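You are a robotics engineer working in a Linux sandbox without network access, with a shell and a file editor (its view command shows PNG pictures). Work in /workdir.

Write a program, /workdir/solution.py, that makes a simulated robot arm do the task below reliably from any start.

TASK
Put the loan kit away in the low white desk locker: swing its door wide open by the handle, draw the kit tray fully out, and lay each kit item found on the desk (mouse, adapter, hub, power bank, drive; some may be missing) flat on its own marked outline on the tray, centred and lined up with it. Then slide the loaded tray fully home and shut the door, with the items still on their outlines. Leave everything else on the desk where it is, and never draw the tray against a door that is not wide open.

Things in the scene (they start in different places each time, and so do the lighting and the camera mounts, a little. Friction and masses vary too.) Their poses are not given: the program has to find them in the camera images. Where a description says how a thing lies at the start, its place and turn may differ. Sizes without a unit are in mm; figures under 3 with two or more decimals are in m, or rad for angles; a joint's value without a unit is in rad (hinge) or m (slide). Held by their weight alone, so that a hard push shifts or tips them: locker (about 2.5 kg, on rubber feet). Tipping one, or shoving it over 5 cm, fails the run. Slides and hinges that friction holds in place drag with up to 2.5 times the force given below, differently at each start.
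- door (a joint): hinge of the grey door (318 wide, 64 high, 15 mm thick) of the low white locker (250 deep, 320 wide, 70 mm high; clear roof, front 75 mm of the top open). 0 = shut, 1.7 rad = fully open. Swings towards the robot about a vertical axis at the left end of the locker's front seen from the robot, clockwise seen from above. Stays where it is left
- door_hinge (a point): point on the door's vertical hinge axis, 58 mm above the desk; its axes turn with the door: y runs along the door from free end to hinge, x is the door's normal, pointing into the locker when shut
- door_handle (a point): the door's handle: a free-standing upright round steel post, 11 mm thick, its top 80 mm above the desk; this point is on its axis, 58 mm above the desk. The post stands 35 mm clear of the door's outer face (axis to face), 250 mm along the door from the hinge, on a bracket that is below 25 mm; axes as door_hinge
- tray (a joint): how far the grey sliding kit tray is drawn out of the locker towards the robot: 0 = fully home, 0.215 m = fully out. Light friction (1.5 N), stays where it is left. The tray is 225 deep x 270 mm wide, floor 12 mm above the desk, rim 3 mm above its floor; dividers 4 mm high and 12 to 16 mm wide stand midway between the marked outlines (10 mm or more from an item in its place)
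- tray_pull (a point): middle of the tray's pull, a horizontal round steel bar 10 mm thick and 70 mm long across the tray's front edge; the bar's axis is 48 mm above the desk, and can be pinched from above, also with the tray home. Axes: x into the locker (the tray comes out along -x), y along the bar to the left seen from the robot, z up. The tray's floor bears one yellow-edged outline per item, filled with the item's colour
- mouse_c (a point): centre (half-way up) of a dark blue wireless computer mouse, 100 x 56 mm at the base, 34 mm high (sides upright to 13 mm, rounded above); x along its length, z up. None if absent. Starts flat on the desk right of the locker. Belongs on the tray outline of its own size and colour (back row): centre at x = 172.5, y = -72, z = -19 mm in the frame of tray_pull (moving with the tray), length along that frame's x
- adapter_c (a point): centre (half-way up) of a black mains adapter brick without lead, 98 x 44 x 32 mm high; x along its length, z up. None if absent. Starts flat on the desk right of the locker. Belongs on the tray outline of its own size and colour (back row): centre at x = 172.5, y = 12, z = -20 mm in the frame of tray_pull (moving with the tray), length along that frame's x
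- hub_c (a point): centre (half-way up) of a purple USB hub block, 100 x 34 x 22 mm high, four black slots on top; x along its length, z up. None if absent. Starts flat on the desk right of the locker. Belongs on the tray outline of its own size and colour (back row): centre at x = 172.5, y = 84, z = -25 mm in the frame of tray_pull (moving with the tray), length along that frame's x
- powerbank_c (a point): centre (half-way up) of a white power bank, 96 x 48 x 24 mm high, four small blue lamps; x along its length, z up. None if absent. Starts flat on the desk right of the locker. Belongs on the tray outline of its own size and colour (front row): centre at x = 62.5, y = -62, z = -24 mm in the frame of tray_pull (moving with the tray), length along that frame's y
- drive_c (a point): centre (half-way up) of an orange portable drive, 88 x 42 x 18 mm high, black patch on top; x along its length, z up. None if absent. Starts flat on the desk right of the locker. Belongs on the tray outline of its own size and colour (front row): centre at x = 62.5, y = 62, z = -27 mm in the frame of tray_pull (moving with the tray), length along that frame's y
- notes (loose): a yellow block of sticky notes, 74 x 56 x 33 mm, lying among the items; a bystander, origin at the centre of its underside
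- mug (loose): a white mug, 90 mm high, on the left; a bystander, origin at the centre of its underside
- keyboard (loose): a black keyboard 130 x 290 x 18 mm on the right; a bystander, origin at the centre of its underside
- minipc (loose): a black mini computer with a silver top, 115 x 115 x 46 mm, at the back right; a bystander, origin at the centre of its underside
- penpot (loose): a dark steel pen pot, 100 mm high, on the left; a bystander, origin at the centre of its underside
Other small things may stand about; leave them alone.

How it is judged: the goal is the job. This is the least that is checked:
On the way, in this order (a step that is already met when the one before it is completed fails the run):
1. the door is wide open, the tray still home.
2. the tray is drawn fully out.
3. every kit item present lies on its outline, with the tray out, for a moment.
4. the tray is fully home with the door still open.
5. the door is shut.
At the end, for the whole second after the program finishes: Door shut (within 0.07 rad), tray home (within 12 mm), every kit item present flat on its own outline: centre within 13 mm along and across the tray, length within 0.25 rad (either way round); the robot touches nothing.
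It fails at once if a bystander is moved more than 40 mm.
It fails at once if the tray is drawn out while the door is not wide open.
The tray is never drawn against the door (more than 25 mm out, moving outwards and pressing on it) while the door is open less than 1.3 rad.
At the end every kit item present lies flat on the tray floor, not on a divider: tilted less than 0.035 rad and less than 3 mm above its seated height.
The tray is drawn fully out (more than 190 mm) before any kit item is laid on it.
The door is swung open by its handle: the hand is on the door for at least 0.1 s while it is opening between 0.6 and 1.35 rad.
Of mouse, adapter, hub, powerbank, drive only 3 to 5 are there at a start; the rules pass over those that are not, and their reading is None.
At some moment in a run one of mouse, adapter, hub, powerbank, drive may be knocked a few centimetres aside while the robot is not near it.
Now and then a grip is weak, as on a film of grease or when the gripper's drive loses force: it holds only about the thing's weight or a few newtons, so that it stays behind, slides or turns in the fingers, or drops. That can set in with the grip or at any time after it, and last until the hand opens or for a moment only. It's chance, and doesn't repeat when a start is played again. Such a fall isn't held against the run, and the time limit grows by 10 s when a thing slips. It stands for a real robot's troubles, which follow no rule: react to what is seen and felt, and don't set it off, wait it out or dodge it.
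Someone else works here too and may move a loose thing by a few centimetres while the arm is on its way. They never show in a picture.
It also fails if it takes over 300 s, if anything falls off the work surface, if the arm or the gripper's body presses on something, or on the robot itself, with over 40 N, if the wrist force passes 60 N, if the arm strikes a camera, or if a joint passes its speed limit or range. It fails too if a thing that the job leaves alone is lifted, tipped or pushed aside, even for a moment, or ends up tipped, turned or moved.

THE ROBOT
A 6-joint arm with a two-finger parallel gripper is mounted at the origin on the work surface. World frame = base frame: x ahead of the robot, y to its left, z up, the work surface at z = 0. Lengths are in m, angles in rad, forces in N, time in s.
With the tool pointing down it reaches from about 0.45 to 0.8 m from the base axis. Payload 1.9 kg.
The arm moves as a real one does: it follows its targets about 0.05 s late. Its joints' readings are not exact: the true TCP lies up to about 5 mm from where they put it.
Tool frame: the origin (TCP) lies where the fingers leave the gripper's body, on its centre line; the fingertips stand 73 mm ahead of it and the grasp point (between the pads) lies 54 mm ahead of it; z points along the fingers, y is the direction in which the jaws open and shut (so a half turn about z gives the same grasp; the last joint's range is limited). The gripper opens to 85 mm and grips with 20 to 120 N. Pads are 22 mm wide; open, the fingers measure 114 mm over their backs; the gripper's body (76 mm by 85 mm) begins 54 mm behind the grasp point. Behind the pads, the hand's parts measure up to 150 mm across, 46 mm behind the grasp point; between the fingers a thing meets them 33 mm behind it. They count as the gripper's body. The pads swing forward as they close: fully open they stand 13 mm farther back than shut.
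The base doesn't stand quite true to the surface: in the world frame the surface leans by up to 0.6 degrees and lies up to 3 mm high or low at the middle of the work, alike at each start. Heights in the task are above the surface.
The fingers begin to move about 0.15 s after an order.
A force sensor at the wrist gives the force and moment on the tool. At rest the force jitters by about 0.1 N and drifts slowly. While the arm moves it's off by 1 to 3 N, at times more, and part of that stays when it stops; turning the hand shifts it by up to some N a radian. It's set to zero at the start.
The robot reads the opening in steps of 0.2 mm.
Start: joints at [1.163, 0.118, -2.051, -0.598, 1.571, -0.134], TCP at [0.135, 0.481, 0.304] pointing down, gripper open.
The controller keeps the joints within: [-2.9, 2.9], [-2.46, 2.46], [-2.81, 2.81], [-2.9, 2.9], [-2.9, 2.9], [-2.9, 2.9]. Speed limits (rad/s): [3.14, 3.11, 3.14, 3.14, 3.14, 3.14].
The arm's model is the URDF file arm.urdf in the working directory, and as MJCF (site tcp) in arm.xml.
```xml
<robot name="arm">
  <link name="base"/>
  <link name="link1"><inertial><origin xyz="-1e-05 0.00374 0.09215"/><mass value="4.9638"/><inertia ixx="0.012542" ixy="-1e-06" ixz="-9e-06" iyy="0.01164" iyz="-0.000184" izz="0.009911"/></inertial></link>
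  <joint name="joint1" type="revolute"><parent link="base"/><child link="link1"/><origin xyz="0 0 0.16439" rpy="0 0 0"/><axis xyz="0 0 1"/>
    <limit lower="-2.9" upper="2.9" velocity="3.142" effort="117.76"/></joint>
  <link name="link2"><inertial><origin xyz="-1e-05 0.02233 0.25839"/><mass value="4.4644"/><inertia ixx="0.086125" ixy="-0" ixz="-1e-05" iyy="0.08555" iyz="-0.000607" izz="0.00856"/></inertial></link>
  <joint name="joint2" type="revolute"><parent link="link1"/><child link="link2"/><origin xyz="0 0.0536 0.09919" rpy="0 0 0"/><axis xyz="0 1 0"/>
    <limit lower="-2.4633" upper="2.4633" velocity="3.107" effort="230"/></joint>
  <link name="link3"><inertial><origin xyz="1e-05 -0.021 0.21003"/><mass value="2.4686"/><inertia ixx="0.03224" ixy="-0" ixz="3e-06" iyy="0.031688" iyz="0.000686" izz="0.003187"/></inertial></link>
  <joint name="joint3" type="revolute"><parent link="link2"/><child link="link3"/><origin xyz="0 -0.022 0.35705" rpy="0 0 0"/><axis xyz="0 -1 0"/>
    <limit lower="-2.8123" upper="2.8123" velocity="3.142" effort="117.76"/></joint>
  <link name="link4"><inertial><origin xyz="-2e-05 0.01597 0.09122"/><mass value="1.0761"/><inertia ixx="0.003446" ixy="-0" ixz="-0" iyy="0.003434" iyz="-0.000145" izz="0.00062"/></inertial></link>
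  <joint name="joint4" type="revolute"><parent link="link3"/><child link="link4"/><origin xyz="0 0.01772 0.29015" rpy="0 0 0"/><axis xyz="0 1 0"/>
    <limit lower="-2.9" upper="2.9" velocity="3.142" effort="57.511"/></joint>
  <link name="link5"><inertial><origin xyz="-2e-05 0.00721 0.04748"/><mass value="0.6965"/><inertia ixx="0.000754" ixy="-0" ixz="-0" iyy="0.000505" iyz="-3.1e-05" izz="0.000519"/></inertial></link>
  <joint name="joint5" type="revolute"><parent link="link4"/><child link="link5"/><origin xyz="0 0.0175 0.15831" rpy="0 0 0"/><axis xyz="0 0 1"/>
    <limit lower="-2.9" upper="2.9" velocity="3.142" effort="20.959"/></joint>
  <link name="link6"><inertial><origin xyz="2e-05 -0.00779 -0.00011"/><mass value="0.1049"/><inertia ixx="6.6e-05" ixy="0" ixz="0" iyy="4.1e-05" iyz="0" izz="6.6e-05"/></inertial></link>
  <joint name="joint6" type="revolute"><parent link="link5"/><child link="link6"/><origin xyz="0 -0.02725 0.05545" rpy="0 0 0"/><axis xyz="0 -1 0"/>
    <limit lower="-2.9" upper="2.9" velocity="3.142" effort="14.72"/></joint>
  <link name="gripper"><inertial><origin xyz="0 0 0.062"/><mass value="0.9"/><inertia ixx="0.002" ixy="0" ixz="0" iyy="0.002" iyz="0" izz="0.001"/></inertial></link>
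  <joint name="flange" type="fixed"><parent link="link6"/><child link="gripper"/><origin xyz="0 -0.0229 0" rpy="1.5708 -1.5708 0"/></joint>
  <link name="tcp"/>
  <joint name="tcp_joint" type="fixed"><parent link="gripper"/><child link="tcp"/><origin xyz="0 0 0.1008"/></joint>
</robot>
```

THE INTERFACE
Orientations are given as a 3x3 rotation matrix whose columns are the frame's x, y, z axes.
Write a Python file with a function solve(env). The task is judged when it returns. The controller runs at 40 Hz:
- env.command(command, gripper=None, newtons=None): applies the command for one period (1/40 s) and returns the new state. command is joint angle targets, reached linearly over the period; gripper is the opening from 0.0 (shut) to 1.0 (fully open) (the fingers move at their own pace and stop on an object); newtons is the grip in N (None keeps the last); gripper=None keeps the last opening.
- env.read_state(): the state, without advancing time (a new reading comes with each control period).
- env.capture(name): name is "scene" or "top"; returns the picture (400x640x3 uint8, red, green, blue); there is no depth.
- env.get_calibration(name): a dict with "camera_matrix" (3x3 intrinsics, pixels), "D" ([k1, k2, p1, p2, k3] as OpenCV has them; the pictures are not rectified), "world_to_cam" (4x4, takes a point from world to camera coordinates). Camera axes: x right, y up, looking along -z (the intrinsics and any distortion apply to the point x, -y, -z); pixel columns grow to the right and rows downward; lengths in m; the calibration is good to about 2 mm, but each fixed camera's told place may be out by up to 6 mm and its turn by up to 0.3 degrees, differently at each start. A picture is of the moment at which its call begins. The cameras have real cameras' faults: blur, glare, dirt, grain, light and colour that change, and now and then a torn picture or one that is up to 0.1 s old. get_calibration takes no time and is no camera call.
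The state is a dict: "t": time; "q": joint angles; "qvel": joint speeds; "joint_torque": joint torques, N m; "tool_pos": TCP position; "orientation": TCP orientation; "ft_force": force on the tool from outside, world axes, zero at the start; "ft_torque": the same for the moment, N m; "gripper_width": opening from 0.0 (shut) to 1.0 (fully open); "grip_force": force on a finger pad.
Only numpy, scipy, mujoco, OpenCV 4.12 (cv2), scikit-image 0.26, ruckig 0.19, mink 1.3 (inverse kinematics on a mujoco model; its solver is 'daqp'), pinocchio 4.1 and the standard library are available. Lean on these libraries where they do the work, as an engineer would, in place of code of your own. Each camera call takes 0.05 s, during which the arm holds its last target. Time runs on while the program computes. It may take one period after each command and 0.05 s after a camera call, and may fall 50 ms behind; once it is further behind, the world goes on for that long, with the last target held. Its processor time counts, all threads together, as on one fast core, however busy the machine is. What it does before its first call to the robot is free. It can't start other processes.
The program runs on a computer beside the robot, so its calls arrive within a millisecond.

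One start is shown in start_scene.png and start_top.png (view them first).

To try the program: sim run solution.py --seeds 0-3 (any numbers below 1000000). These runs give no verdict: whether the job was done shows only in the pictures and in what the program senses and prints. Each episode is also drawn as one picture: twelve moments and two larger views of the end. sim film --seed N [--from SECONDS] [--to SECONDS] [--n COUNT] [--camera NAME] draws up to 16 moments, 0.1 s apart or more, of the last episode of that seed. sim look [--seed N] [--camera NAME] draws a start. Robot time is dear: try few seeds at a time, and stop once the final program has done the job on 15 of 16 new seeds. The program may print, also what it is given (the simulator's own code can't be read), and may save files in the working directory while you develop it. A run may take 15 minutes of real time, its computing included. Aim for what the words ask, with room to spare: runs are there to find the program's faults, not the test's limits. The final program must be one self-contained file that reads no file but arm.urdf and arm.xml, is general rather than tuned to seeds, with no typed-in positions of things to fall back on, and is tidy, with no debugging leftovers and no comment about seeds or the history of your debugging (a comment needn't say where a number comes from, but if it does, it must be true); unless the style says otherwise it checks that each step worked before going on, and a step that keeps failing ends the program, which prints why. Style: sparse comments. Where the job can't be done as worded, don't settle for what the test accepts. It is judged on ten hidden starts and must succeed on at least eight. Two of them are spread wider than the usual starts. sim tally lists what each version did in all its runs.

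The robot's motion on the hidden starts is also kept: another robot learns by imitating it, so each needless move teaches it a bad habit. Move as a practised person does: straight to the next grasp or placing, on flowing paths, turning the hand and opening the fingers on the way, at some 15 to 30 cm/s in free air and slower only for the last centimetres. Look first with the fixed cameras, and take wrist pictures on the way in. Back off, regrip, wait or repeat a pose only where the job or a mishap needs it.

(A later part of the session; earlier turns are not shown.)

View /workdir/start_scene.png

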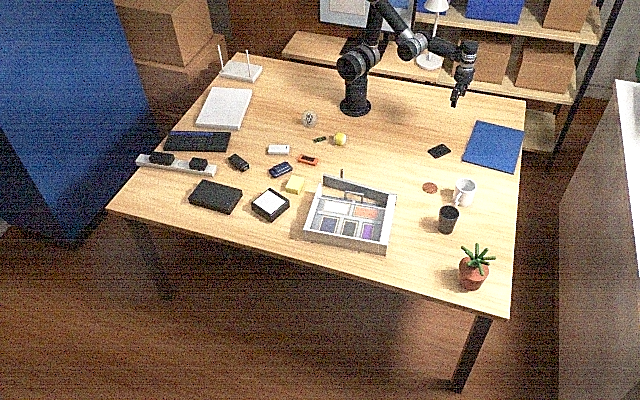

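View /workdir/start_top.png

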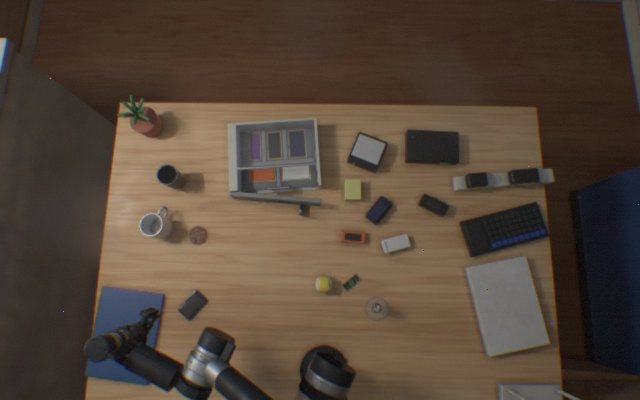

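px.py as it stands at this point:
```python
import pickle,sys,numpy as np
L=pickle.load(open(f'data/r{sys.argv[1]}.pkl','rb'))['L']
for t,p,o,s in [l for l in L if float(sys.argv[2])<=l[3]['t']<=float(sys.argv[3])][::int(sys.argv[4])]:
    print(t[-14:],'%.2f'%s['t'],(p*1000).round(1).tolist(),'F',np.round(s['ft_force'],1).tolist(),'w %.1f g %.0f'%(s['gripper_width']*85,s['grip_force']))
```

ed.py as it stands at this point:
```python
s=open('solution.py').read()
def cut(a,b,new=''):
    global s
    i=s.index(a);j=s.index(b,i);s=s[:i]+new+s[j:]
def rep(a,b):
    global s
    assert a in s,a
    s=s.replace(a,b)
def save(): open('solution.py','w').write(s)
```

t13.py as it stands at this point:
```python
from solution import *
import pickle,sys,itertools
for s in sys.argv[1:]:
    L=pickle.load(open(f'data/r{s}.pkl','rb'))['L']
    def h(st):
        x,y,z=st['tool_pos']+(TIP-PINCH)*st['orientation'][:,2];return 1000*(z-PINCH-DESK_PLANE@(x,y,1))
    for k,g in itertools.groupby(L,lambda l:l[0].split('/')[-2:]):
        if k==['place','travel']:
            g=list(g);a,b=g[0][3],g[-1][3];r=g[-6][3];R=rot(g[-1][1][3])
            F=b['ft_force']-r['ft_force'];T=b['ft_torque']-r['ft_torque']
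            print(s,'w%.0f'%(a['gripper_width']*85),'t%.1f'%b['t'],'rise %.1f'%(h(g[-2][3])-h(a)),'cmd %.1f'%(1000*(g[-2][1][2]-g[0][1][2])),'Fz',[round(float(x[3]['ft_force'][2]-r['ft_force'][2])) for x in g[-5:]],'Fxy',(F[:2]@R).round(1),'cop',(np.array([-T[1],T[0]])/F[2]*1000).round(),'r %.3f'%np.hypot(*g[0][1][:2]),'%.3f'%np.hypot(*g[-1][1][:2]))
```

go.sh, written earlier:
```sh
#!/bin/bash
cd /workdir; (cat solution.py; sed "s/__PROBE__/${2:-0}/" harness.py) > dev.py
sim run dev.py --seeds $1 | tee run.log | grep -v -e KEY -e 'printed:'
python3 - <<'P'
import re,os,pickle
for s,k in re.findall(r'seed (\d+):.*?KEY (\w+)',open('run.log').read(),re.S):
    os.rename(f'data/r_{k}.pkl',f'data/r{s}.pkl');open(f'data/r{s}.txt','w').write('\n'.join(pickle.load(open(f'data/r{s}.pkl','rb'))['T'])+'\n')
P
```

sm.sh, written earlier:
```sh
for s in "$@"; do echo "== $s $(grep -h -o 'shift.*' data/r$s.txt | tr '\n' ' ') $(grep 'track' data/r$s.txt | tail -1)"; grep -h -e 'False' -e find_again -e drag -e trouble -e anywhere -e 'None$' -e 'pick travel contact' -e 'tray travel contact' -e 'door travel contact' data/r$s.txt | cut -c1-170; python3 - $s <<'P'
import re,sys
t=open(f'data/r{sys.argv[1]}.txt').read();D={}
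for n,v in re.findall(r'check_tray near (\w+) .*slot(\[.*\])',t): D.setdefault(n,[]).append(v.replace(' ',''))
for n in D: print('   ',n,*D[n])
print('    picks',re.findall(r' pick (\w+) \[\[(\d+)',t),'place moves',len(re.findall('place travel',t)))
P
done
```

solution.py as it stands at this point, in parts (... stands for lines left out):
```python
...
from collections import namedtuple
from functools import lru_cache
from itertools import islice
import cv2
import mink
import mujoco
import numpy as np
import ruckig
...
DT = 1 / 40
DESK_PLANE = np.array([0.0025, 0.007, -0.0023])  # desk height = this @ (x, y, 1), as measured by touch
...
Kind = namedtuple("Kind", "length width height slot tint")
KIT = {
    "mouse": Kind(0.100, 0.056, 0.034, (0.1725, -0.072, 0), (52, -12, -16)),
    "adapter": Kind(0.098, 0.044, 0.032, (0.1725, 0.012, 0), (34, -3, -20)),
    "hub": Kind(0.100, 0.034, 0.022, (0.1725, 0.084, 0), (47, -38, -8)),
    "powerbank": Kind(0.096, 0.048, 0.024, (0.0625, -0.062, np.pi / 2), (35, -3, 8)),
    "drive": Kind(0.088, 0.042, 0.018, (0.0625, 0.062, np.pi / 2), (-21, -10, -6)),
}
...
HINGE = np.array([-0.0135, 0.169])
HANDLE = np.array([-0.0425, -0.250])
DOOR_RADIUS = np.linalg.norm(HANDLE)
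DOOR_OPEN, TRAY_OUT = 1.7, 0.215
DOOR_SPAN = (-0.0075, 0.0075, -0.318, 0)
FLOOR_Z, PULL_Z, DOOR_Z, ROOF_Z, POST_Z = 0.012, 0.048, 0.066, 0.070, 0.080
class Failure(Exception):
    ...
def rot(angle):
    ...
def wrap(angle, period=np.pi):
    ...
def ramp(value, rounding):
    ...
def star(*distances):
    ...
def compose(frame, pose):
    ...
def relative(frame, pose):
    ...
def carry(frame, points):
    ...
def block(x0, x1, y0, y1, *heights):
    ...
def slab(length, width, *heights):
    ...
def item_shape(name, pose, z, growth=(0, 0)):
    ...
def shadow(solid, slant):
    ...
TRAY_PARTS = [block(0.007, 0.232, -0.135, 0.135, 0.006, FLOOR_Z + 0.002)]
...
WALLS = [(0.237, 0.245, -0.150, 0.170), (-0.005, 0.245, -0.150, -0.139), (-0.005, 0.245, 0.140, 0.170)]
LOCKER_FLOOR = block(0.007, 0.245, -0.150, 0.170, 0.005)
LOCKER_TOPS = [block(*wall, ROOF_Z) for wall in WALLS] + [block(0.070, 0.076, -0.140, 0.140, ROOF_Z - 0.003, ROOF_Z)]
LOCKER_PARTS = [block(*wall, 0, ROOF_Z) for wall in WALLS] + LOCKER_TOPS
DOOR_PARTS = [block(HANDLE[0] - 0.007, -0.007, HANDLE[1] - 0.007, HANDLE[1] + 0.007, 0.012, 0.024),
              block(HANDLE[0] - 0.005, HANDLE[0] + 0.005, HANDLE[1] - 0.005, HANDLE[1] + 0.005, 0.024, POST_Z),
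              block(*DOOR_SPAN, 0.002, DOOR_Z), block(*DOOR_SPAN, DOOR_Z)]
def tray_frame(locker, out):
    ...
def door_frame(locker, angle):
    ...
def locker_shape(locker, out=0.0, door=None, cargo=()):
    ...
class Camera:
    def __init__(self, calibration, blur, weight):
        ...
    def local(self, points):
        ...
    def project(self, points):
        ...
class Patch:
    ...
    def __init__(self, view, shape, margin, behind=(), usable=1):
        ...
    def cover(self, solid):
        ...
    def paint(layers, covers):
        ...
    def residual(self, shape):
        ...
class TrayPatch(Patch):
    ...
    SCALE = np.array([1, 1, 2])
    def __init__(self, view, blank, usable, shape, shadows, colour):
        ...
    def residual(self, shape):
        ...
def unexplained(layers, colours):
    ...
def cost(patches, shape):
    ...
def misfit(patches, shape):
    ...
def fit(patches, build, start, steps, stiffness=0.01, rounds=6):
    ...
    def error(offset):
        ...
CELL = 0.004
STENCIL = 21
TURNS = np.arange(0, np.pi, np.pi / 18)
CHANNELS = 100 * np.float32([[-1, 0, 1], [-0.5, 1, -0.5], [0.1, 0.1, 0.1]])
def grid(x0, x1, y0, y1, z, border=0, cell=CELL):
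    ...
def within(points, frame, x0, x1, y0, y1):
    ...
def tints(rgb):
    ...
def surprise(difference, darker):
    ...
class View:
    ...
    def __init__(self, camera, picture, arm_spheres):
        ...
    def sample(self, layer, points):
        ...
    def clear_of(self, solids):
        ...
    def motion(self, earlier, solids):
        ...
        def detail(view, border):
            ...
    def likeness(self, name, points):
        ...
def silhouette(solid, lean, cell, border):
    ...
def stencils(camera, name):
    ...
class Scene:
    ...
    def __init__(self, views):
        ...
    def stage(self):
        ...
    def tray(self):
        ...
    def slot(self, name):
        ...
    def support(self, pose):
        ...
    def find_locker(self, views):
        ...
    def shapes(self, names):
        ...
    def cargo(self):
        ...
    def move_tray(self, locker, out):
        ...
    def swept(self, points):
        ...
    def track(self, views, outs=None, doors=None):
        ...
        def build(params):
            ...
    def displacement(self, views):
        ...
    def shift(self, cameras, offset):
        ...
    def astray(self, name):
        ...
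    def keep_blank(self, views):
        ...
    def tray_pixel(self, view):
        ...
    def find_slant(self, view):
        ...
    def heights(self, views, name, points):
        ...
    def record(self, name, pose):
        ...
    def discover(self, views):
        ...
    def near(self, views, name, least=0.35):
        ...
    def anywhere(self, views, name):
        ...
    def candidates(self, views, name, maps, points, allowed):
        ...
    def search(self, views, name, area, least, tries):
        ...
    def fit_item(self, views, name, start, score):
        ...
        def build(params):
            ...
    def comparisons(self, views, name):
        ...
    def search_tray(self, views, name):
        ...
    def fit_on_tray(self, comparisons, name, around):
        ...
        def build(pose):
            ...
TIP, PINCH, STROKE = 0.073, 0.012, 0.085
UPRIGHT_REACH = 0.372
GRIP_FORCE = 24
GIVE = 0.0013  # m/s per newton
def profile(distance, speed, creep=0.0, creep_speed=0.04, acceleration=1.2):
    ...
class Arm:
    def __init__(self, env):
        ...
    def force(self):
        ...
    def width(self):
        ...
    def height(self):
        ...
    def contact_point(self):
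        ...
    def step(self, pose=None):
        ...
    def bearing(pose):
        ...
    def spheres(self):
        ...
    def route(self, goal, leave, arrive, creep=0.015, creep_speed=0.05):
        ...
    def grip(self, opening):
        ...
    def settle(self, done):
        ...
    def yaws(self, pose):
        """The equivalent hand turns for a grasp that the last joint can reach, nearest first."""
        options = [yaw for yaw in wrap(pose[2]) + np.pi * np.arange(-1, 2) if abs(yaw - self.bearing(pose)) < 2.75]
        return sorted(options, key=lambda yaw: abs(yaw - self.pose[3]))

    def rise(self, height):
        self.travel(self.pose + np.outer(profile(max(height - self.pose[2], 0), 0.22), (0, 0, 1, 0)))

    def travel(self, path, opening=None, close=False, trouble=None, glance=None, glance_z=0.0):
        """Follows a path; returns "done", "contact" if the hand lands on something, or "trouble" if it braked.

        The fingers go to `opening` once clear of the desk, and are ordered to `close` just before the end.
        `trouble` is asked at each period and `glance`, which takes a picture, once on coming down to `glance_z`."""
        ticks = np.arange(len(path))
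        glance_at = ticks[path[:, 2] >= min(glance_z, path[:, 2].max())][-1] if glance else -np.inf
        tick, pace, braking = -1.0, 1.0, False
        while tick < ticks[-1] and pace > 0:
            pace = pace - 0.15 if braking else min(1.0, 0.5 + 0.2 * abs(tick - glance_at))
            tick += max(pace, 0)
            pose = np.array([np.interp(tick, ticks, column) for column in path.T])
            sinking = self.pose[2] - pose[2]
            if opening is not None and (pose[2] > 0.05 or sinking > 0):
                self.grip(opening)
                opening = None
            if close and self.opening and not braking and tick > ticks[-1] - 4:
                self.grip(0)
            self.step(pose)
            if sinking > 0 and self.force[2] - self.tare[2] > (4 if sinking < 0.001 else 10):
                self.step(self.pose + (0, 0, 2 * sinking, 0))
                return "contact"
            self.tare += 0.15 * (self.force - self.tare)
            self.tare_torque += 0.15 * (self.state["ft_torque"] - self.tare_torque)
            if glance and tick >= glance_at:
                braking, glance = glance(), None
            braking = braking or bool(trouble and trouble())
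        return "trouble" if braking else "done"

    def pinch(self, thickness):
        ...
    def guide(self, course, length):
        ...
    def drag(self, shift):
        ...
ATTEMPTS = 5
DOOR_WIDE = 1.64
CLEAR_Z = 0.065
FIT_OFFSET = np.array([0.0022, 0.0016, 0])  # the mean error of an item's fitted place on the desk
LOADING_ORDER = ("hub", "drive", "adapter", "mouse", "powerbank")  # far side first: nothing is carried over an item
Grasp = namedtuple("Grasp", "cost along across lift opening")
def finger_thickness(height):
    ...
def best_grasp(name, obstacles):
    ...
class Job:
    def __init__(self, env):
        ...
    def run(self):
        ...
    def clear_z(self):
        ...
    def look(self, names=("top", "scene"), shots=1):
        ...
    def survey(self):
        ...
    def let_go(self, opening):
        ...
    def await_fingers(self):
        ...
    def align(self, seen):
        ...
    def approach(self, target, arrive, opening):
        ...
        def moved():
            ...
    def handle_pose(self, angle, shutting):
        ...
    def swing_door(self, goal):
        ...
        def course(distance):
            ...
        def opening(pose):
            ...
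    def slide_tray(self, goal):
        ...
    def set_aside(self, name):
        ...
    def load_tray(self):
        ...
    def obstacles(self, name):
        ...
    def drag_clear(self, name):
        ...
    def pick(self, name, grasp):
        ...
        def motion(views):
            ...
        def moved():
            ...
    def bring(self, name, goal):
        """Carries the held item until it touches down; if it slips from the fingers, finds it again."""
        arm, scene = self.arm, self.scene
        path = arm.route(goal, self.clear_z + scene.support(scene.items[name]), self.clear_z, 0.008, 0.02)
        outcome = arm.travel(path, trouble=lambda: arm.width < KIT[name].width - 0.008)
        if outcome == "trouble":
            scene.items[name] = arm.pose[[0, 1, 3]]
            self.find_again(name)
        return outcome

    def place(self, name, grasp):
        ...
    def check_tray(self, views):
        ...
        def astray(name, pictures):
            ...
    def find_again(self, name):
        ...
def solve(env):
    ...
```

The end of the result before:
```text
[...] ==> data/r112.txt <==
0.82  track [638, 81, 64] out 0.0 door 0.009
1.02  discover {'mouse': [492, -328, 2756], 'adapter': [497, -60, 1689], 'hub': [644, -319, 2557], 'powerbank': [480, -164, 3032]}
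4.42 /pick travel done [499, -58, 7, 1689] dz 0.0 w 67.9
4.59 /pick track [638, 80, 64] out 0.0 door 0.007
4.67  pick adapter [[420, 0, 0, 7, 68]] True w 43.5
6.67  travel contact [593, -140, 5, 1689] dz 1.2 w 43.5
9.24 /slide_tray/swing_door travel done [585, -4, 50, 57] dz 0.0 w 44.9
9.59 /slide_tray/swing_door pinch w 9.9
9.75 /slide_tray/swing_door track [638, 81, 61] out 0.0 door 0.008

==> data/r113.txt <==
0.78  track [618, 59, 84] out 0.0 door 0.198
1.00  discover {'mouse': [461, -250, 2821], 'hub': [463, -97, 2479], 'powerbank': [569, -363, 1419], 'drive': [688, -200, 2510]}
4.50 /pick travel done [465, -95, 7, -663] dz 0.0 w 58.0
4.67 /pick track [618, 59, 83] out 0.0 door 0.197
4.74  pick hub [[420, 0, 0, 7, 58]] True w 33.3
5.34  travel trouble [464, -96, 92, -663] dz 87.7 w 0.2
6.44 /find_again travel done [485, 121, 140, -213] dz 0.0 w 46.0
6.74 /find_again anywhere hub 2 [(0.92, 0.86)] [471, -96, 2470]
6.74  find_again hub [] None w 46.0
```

```bash
cd /workdir && export OPENBLAS_NUM_THREADS=1; python3 px.py 113 4.65 5.36 1; sed -n 10,14p data/r113.txt
```

View /workdir/pics/film_66_113.png

```text
/pick 4.69 [465.1, -95.3, 7.0, -663.1] F [-0.6, -1.1, 0.6] w 35.0 g 0
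/pick 4.72 [465.1, -95.3, 7.0, -663.1] F [1.1, -0.6, 2.5] w 33.3 g 25
/pick 4.74 [465.1, -95.3, 7.0, -663.1] F [0.3, -0.7, -0.4] w 33.3 g 25
/travel 4.77 [465.1, -95.3, 7.0, -663.1] F [-0.0, -0.7, -1.2] w 33.3 g 25
/travel 4.79 [465.1, -95.3, 7.3, -663.1] F [0.1, -0.7, -0.7] w 33.3 g 25
/travel 4.82 [465.1, -95.3, 7.8, -663.1] F [0.1, -0.6, -1.5] w 33.3 g 25
/travel 4.84 [465.1, -95.3, 9.0, -663.1] F [0.3, -0.5, -2.0] w 33.3 g 25
/travel 4.87 [465.1, -95.3, 10.9, -663.1] F [0.1, -1.0, -1.5] w 33.3 g 25
/travel 4.89 [465.1, -95.3, 13.5, -663.1] F [-0.2, -0.3, -2.4] w 33.3 g 25
/travel 4.92 [465.1, -95.3, 16.9, -663.1] F [-0.0, -0.8, -3.2] w 33.3 g 25
/travel 4.94 [465.1, -95.3, 21.0, -663.1] F [0.5, -1.2, -4.1] w 33.3 g 25
/travel 4.97 [465.1, -95.3, 25.9, -663.1] F [1.2, -1.1, -3.9] w 33.3 g 23
/travel 4.99 [465.1, -95.3, 31.4, -663.1] F [1.0, -1.7, -2.5] w 33.5 g 15
/travel 5.02 [465.1, -95.3, 37.3, -663.1] F [0.9, -0.5, -2.9] w 33.5 g 14
/travel 5.04 [465.1, -95.3, 43.5, -663.1] F [0.1, -0.9, -1.7] w 33.5 g 13
/travel 5.07 [465.1, -95.3, 49.7, -663.1] F [0.1, 0.3, -1.6] w 33.5 g 11
/travel 5.09 [465.1, -95.3, 56.0, -663.1] F [-0.9, 0.1, 0.1] w 33.5 g 9
/travel 5.12 [465.1, -95.3, 62.2, -663.1] F [-1.3, -0.5, 0.2] w 33.3 g 2
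/travel 5.14 [465.1, -95.3, 68.5, -663.1] F [0.2, -0.9, 1.7] w 29.8 g 0
/travel 5.17 [465.0, -95.3, 74.7, -663.1] F [0.7, 0.2, 1.2] w 25.7 g 0
/travel 5.19 [464.9, -95.4, 80.0, -663.1] F [0.5, -0.2, 1.0] w 21.7 g 0
/travel 5.22 [464.6, -95.6, 84.2, -663.1] F [-0.2, 0.1, 2.4] w 17.8 g 0
/travel 5.24 [464.2, -95.8, 87.5, -663.1] F [0.4, -0.0, 2.2] w 13.7 g 0
/travel 5.27 [463.8, -96.0, 89.7, -663.1] F [-0.2, 0.2, 1.8] w 9.7 g 0
/travel 5.29 [463.6, -96.2, 91.1, -663.1] F [-0.5, -1.0, 2.3] w 5.8 g 0
/travel 5.32 [463.5, -96.2, 91.7, -663.1] F [-0.1, -0.4, 2.8] w 1.9 g 0
/travel 5.34 [463.5, -96.2, 91.7, -663.1] F [-0.3, -1.2, 2.1] w 0.2 g 0
8.73 /pick travel done [473, -94, 7, -672] dz 0.0 w 58.0
8.83 /pick track [618, 59, 84] out 0.0 door 0.198
8.96  pick hub [[420, 0, 0, 7, 58]] True w 33.3
10.91  travel done [525, -171, 4, -672] dz 0.0 w 33.3
13.01 /slide_tray/swing_door travel done [520, -17, 50, -114] dz 0.0 w 44.9
```

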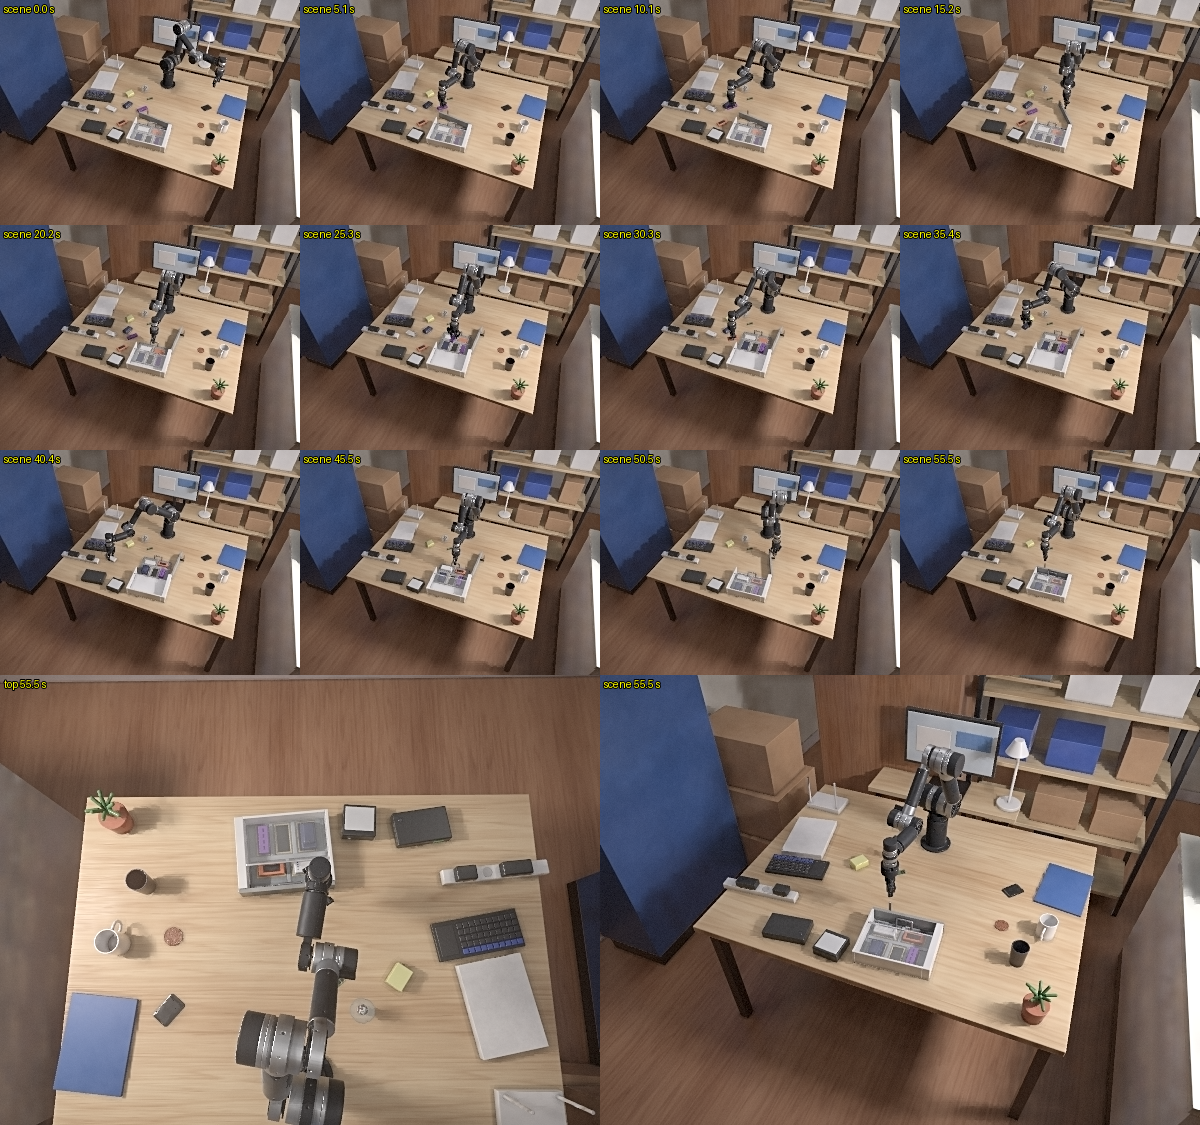

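```bash
cd /workdir && export OPENBLAS_NUM_THREADS=1; python3 - <<'E'
import pickle,itertools,numpy as np
for s in [2,3,4,6,8,9,10,11,12,13]+list(range(100,116)):
    L=pickle.load(open(f'data/r{s}.pkl','rb'))['L'];o=[]
    for k,g in itertools.groupby(L,key=lambda l:l[0]):
        if k.endswith('place/travel'):
            g=list(g);f=np.array([l[3]['grip_force'] for l in g[:-4]]);o.append('%d:%.0f/%.2f'%(g[0][3]['gripper_width']*85,f[0],f.min()/max(f[0],1)))
    print(s,*o)
E
```

```text
2 33:25/1.00 41:25/1.00 55:27/1.00 47:26/1.00
3 33:25/1.00 41:25/1.00 55:27/0.99 47:27/1.00
4 33:25/0.97 43:25/1.00 55:27/1.00 46:25/0.00 47:25/1.00
6 33:26/1.00 41:24/1.00 47:26/1.00 43:26/1.00
8 33:25/1.00 41:24/1.00 55:27/1.00 40:28/1.00 47:26/1.00
9 33:25/1.00 41:25/1.00 43:26/0.99 55:26/1.00 47:27/0.99 40:29/1.00
10 41:26/0.96 55:27/1.00 47:26/1.00 36:0/0.27 40:28/0.75
11 33:26/1.00 41:24/1.00 43:26/1.00 55:27/1.00 47:27/1.00
12 43:26/1.00 55:27/1.00 47:26/1.00
13 33:25/1.00 41:24/0.46 43:25/1.00 47:26/1.00
100 33:25/1.00 55:26/1.00 47:27/1.00
101 33:25/1.00 41:24/1.00 43:25/1.00 55:27/1.00 47:26/1.00
102 33:25/1.00 43:25/1.00 55:27/1.00
103 33:25/1.00 41:25/1.00 47:25/1.00
104 33:25/1.00 41:25/1.00 43:26/1.00 47:27/0.90
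105 41:25/1.00 43:25/1.00 55:28/1.00 47:27/0.99
106 33:24/1.00 41:25/0.99 43:25/1.00 55:26/1.00 47:25/1.00
107 41:25/1.00 43:26/1.00 55:27/1.00 47:27/1.00
108 33:25/1.00 44:22/1.00 55:26/1.00 40:28/1.00 47:26/1.00
109 33:25/1.00 41:24/1.00 43:26/1.00 47:26/1.00
110 41:25/1.00 43:25/1.00 55:27/1.00 47:26/1.00
111 33:26/1.00 41:25/1.00 43:25/0.99
112 33:25/0.31 43:25/0.79 55:28/1.00 47:26/0.99
113 33:24/1.00 41:25/1.00 55:27/1.00 47:27/1.00
114 33:26/1.00 41:25/1.00 43:26/1.00 55:27/1.00 47:26/1.00
115 33:24/1.00 41:25/1.00 43:25/1.00 55:27/1.00 55:26/0.99
```

```bash
cd /workdir && export OPENBLAS_NUM_THREADS=1; python3 - <<'E'
import pickle,itertools,numpy as np
for s in [13,112,104,4]:
    L=pickle.load(open(f'data/r{s}.pkl','rb'))['L'];o=[]
    for k,g in itertools.groupby(L,key=lambda l:l[0]):
        if k.endswith('place/travel'):
            g=list(g);f=np.array([l[3]['grip_force'] for l in g])
            if f[:-4].min()<.95*f[0]: print(s,round(g[0][3]['t'],1),*f.round().astype(int),'| w',*sorted({round(l[3]['gripper_width']*85,1) for l in g}),'z',round(g[-1][1][2]*1e3,1),'F',g[-1][3]['ft_force'].round())
E
```

```text
13 22.0 24 24 24 24 24 24 24 24 20 12 12 12 12 12 11 11 11 11 11 11 11 11 11 11 11 11 11 11 11 11 11 11 11 11 11 11 11 11 11 11 11 11 11 11 11 11 11 11 11 11 11 11 11 11 11 11 11 11 11 11 11 11 11 11 11 11 11 11 11 11 11 11 11 11 11 11 11 11 11 11 11 11 11 11 11 11 11 11 11 11 11 12 12 12 | w 41.2 41.4 z 16.0 F [1. 0. 1.]
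112 20.9 25 25 25 25 25 25 25 25 25 25 25 25 25 25 25 25 25 25 25 25 25 25 25 25 25 25 25 25 25 25 25 25 25 25 25 25 25 25 25 25 25 25 25 25 25 25 25 25 25 25 25 13 12 11 10 10 10 10 10 10 10 10 10 10 10 10 10 10 10 10 10 10 10 10 10 10 10 10 10 10 10 10 10 10 10 10 10 10 10 10 10 10 10 10 10 10 10 10 10 10 9 9 8 8 8 8 8 8 8 8 9 10 10 10 11 11 11 11 12 | w 33.3 33.5 z 16.0 F [ 1. -1.  1.]
112 26.7 25 25 25 25 25 25 25 25 25 25 25 25 25 25 25 25 22 21 20 20 20 20 20 20 20 20 20 20 20 20 20 20 20 20 20 20 20 20 20 20 20 20 20 20 20 20 20 20 20 20 20 20 20 20 20 20 20 20 20 20 20 20 20 20 20 20 20 20 20 20 20 20 20 20 20 20 20 20 20 20 20 20 19 20 | w 43.3 43.5 z 16.9 F [-0. -1.  2.]
104 34.2 27 27 27 27 27 27 27 27 27 27 27 27 27 27 27 27 27 27 27 27 27 27 27 27 27 27 27 27 27 27 26 25 27 27 27 27 27 27 27 27 27 27 27 27 27 27 27 27 27 27 27 27 27 27 27 27 27 27 27 27 27 27 27 27 27 27 27 27 27 27 27 27 27 27 27 27 27 27 27 27 27 27 27 27 27 27 27 27 27 27 27 27 27 27 27 27 27 27 27 27 27 27 27 27 28 28 27 27 27 27 28 28 27 27 27 27 27 27 27 27 27 28 28 28 28 28 28 27 27 27 27 | w 47.0 47.2 z 16.0 F [-0. -0.  1.]
4 32.2 25 25 25 25 25 25 25 25 25 25 25 25 25 25 0 0 0 0 0 0 0 0 | w 11.8 15.9 19.9 23.8 27.7 31.9 35.8 39.5 42.9 44.3 45.5 46.2 46.6 46.8 47.0 z 84.6 F [1. 0. 2.]
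```

```bash
cd /workdir && export OPENBLAS_NUM_THREADS=1; cat > e.py <<'E'
from ed import *
rep("close=False, trouble=None,","close=False, load=0.0,")
rep('''        `trouble` is asked at each period and `glance`, which takes a picture, once on coming down to `glance_z`."""''','''        It brakes if they lose a `load` of that width, or if `glance`, asked on coming down to `glance_z`, says so."""''')
rep("tick, pace, braking = -1.0, 1.0, False","descent = np.maximum(-np.diff(path[:, 2], append=path[-1, 2]) / DT, 1e-3)\n        tick, pace, braking, loose = -1.0, 1.0, False, False")
rep('''            tick += max(pace, 0)
''','''            loose |= load > 0 and self.state["grip_force"] < 0.85 * GRIP_FORCE
            if loose:  # the load may have slid down in the fingers and touch early
                safe_speed = np.interp(self.pose[2] - path[-1, 2], (0.022, 0.06), (0.025, 0.2))
                pace = min(pace, safe_speed / np.interp(tick, ticks, descent))
            tick += max(pace, 0)
''')
rep("braking or bool(trouble and trouble())","braking or self.width < load - 0.008")
rep("trouble=lambda: arm.width < KIT[name].width - 0.008","load=KIT[name].width")
save()
E
python3 e.py; awk 'length>120' solution.py; cat > wk.py <<'E'
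import pickle,itertools,numpy as np,sys
for s in sys.argv[1:]:
    L=pickle.load(open(f'data/r{s}.pkl','rb'))['L']
    for k,g in itertools.groupby(L,key=lambda l:l[0]):
        g=list(g)
        if k.endswith('place/travel') or k=='/travel' and g[0][2]==0:
            f=np.array([l[3]['grip_force'] for l in g])
            if f.min()<20.4: print('weak',s,round(g[0][3]['t'],1),'w',round(g[0][3]['gripper_width']*85),f.min().round())
E
cat > rep.sh <<'E'
bash sm.sh "$@"; python3 t13.py "$@" | awk '{print $1,$2,$5}' | paste -s; python3 wk.py "$@"
E
md5sum solution.py; ./go.sh 200-203; bash rep.sh 200 201 202 203
```

```text
ab3dc1c218998a61f4fe586d61acbf6d  solution.py
seed 200: ran (55.05 s, 2.75 s of it while the program computed)
  peaks (forces smoothed over 0.04 s; joint_speed as a share of its limit): {'wrist_N': 22.48, 'joint_speed': 0.58}
    Put away: mouse, adapter, hub, powerbank, drive
seed 201: ran (57.31 s, 2.61 s of it while the program computed)
  peaks (forces smoothed over 0.04 s; joint_speed as a share of its limit): {'wrist_N': 25.36, 'joint_speed': 0.48}; upsets: ['hub knocked at 11.5 s']
    Put away: mouse, adapter, hub, powerbank, drive
seed 202: ran (62.81 s, 2.73 s of it while the program computed)
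  peaks (forces smoothed over 0.04 s; joint_speed as a share of its limit): {'wrist_N': 25.17, 'joint_speed': 0.59}; upsets: ['mouse knocked at 39.1 s']
    Put away: mouse, adapter, hub, powerbank, drive
seed 203: ran (56.27 s, 2.69 s of it while the program computed)
  peaks (forces smoothed over 0.04 s; joint_speed as a share of its limit): {'wrist_N': 28.12, 'joint_speed': 0.59}; upsets: ['drive knocked at 15.7 s', 'mouse was moved 23 mm at 19.8 s']
    Put away: mouse, adapter, hub, powerbank, drive
seed 200 drawn, picture: /workdir/pics/film_70_200.png
seed 201 drawn, picture: /workdir/pics/film_70_201.png
seed 202 drawn, picture: /workdir/pics/film_70_202.png
seed 203 drawn, picture: /workdir/pics/film_70_203.png
4 run
== 200 shift [0.1 4.7] shift [2.3 0. ] shift [-2.9 -0.3]  52.48 /swing_door track [591, 209, 99] out 0.0 door -0.001
    hub [0,-2,-8] [0,-2,-7] [0,-2,-7] [0,-1,-4] [0,-1,2] [6,-1,-9] [6,-2,-9]
    drive [1,0,2] [2,0,-1] [2,0,0] [2,0,8] [3,-6,-9] [2,-5,-6]
    adapter [7,-5,-27] [7,-6,-40] [8,-3,-16] [20,-4,-47] [18,-10,-66]
    mouse [2,-2,2] [2,-2,-4] [9,-2,-3] [9,-4,-8]
    powerbank [-2,-1,-9] [-2,-5,-21] [-3,-4,-18]
    picks [('hub', '420'), ('drive', '420'), ('adapter', '420'), ('mouse', '300'), ('powerbank', '420')] place moves 5
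== 201 shift [ 0.  -1.9] shift [-1.9 -0.2]  54.79 /swing_door track [556, 153, 124] out 0.0 door -0.009
    hub [1,-2,1] [1,-2,-2] [1,-2,1] [1,-1,4] [0,-1,6] [7,-1,-14] [5,-2,-2]
    drive [-1,0,-9] [-1,0,-5] [0,0,-3] [0,0,-19] [0,-6,-2] [0,-5,6]
    adapter [-5,-2,6] [-5,-4,-34] [-5,-3,-7] [2,-5,-17] [2,-7,-36]
    mouse [2,-1,11] [1,-1,11] [8,-1,21] [8,-1,28]
    powerbank [-6,-2,-33] [-6,-2,11] [-6,-3,14]
    picks [('hub', '420'), ('drive', '420'), ('adapter', '420'), ('mouse', '300'), ('powerbank', '420')] place moves 5
== 202 shift [0.2 3.8] shift [-3. -0.] shift [-1.5 -0.1]  60.25 /swing_door track [600, 236, 91] out 0.0 door -0.001
    hub [2,1,-3] [1,0,4] [2,1,4] [2,1,8] [3,2,8] [7,3,-41] [7,2,-15]
    drive [3,-1,15] [4,-1,9] [4,-1,17] [5,-1,-11] [6,-8,-15] [5,-7,7]
    adapter [-1,1,2] [-1,1,-3] [0,2,40] [7,1,4] [4,1,-29]
    mouse [-2,13,7] [-1,13,11] [0,-2,19] [6,-1,42] [5,0,45]
    powerbank [1,-2,-19] [1,-4,12] [0,0,67]
    picks [('hub', '420'), ('drive', '420'), ('adapter', '420'), ('mouse', '300'), ('powerbank', '420'), ('mouse', '3391')] place moves 6
== 203 shift [ 0.1 -1.6] shift [-4.9 -0.1] shift [-3.8 -0.3]  53.74 /swing_door track [578, 179, 92] out 0.0 door 0.003
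    hub [2,2,-3] [2,2,-3] [2,3,-7] [2,3,-3] [2,3,-4] [8,3,-16] [7,3,-19]
    drive [2,0,-9] [3,0,-7] [4,0,-7] [4,1,-28] [5,-7,-1] [4,-6,-4]
    adapter [-7,5,-16] [-6,5,-31] [-7,6,-24] [2,3,-19] [1,3,-17]
    mouse [-2,2,26] [-2,2,20] [3,4,11] [2,3,19]
    powerbank [-3,-1,-30] [-4,-3,-13] [-5,-4,-29]
    picks [('hub', '420'), ('drive', '420'), ('adapter', '420'), ('mouse', '300'), ('powerbank', '420')] place moves 5
200 w33 11.9	200 w41 11.9	200 w43 12.1	200 w55 12.1	200 w47 11.5	201 w33 11.9	201 w41 11.9	201 w43 12.1	201 w55 12.0	201 w47 11.7	202 w33 12.1	202 w41 12.0	202 w43 12.2	202 w55 11.8	202 w47 11.8	202 w55 -0.2	203 w33 12.0	203 w41 12.2	203 w43 12.0	203 w55 12.0	203 w47 11.1
```

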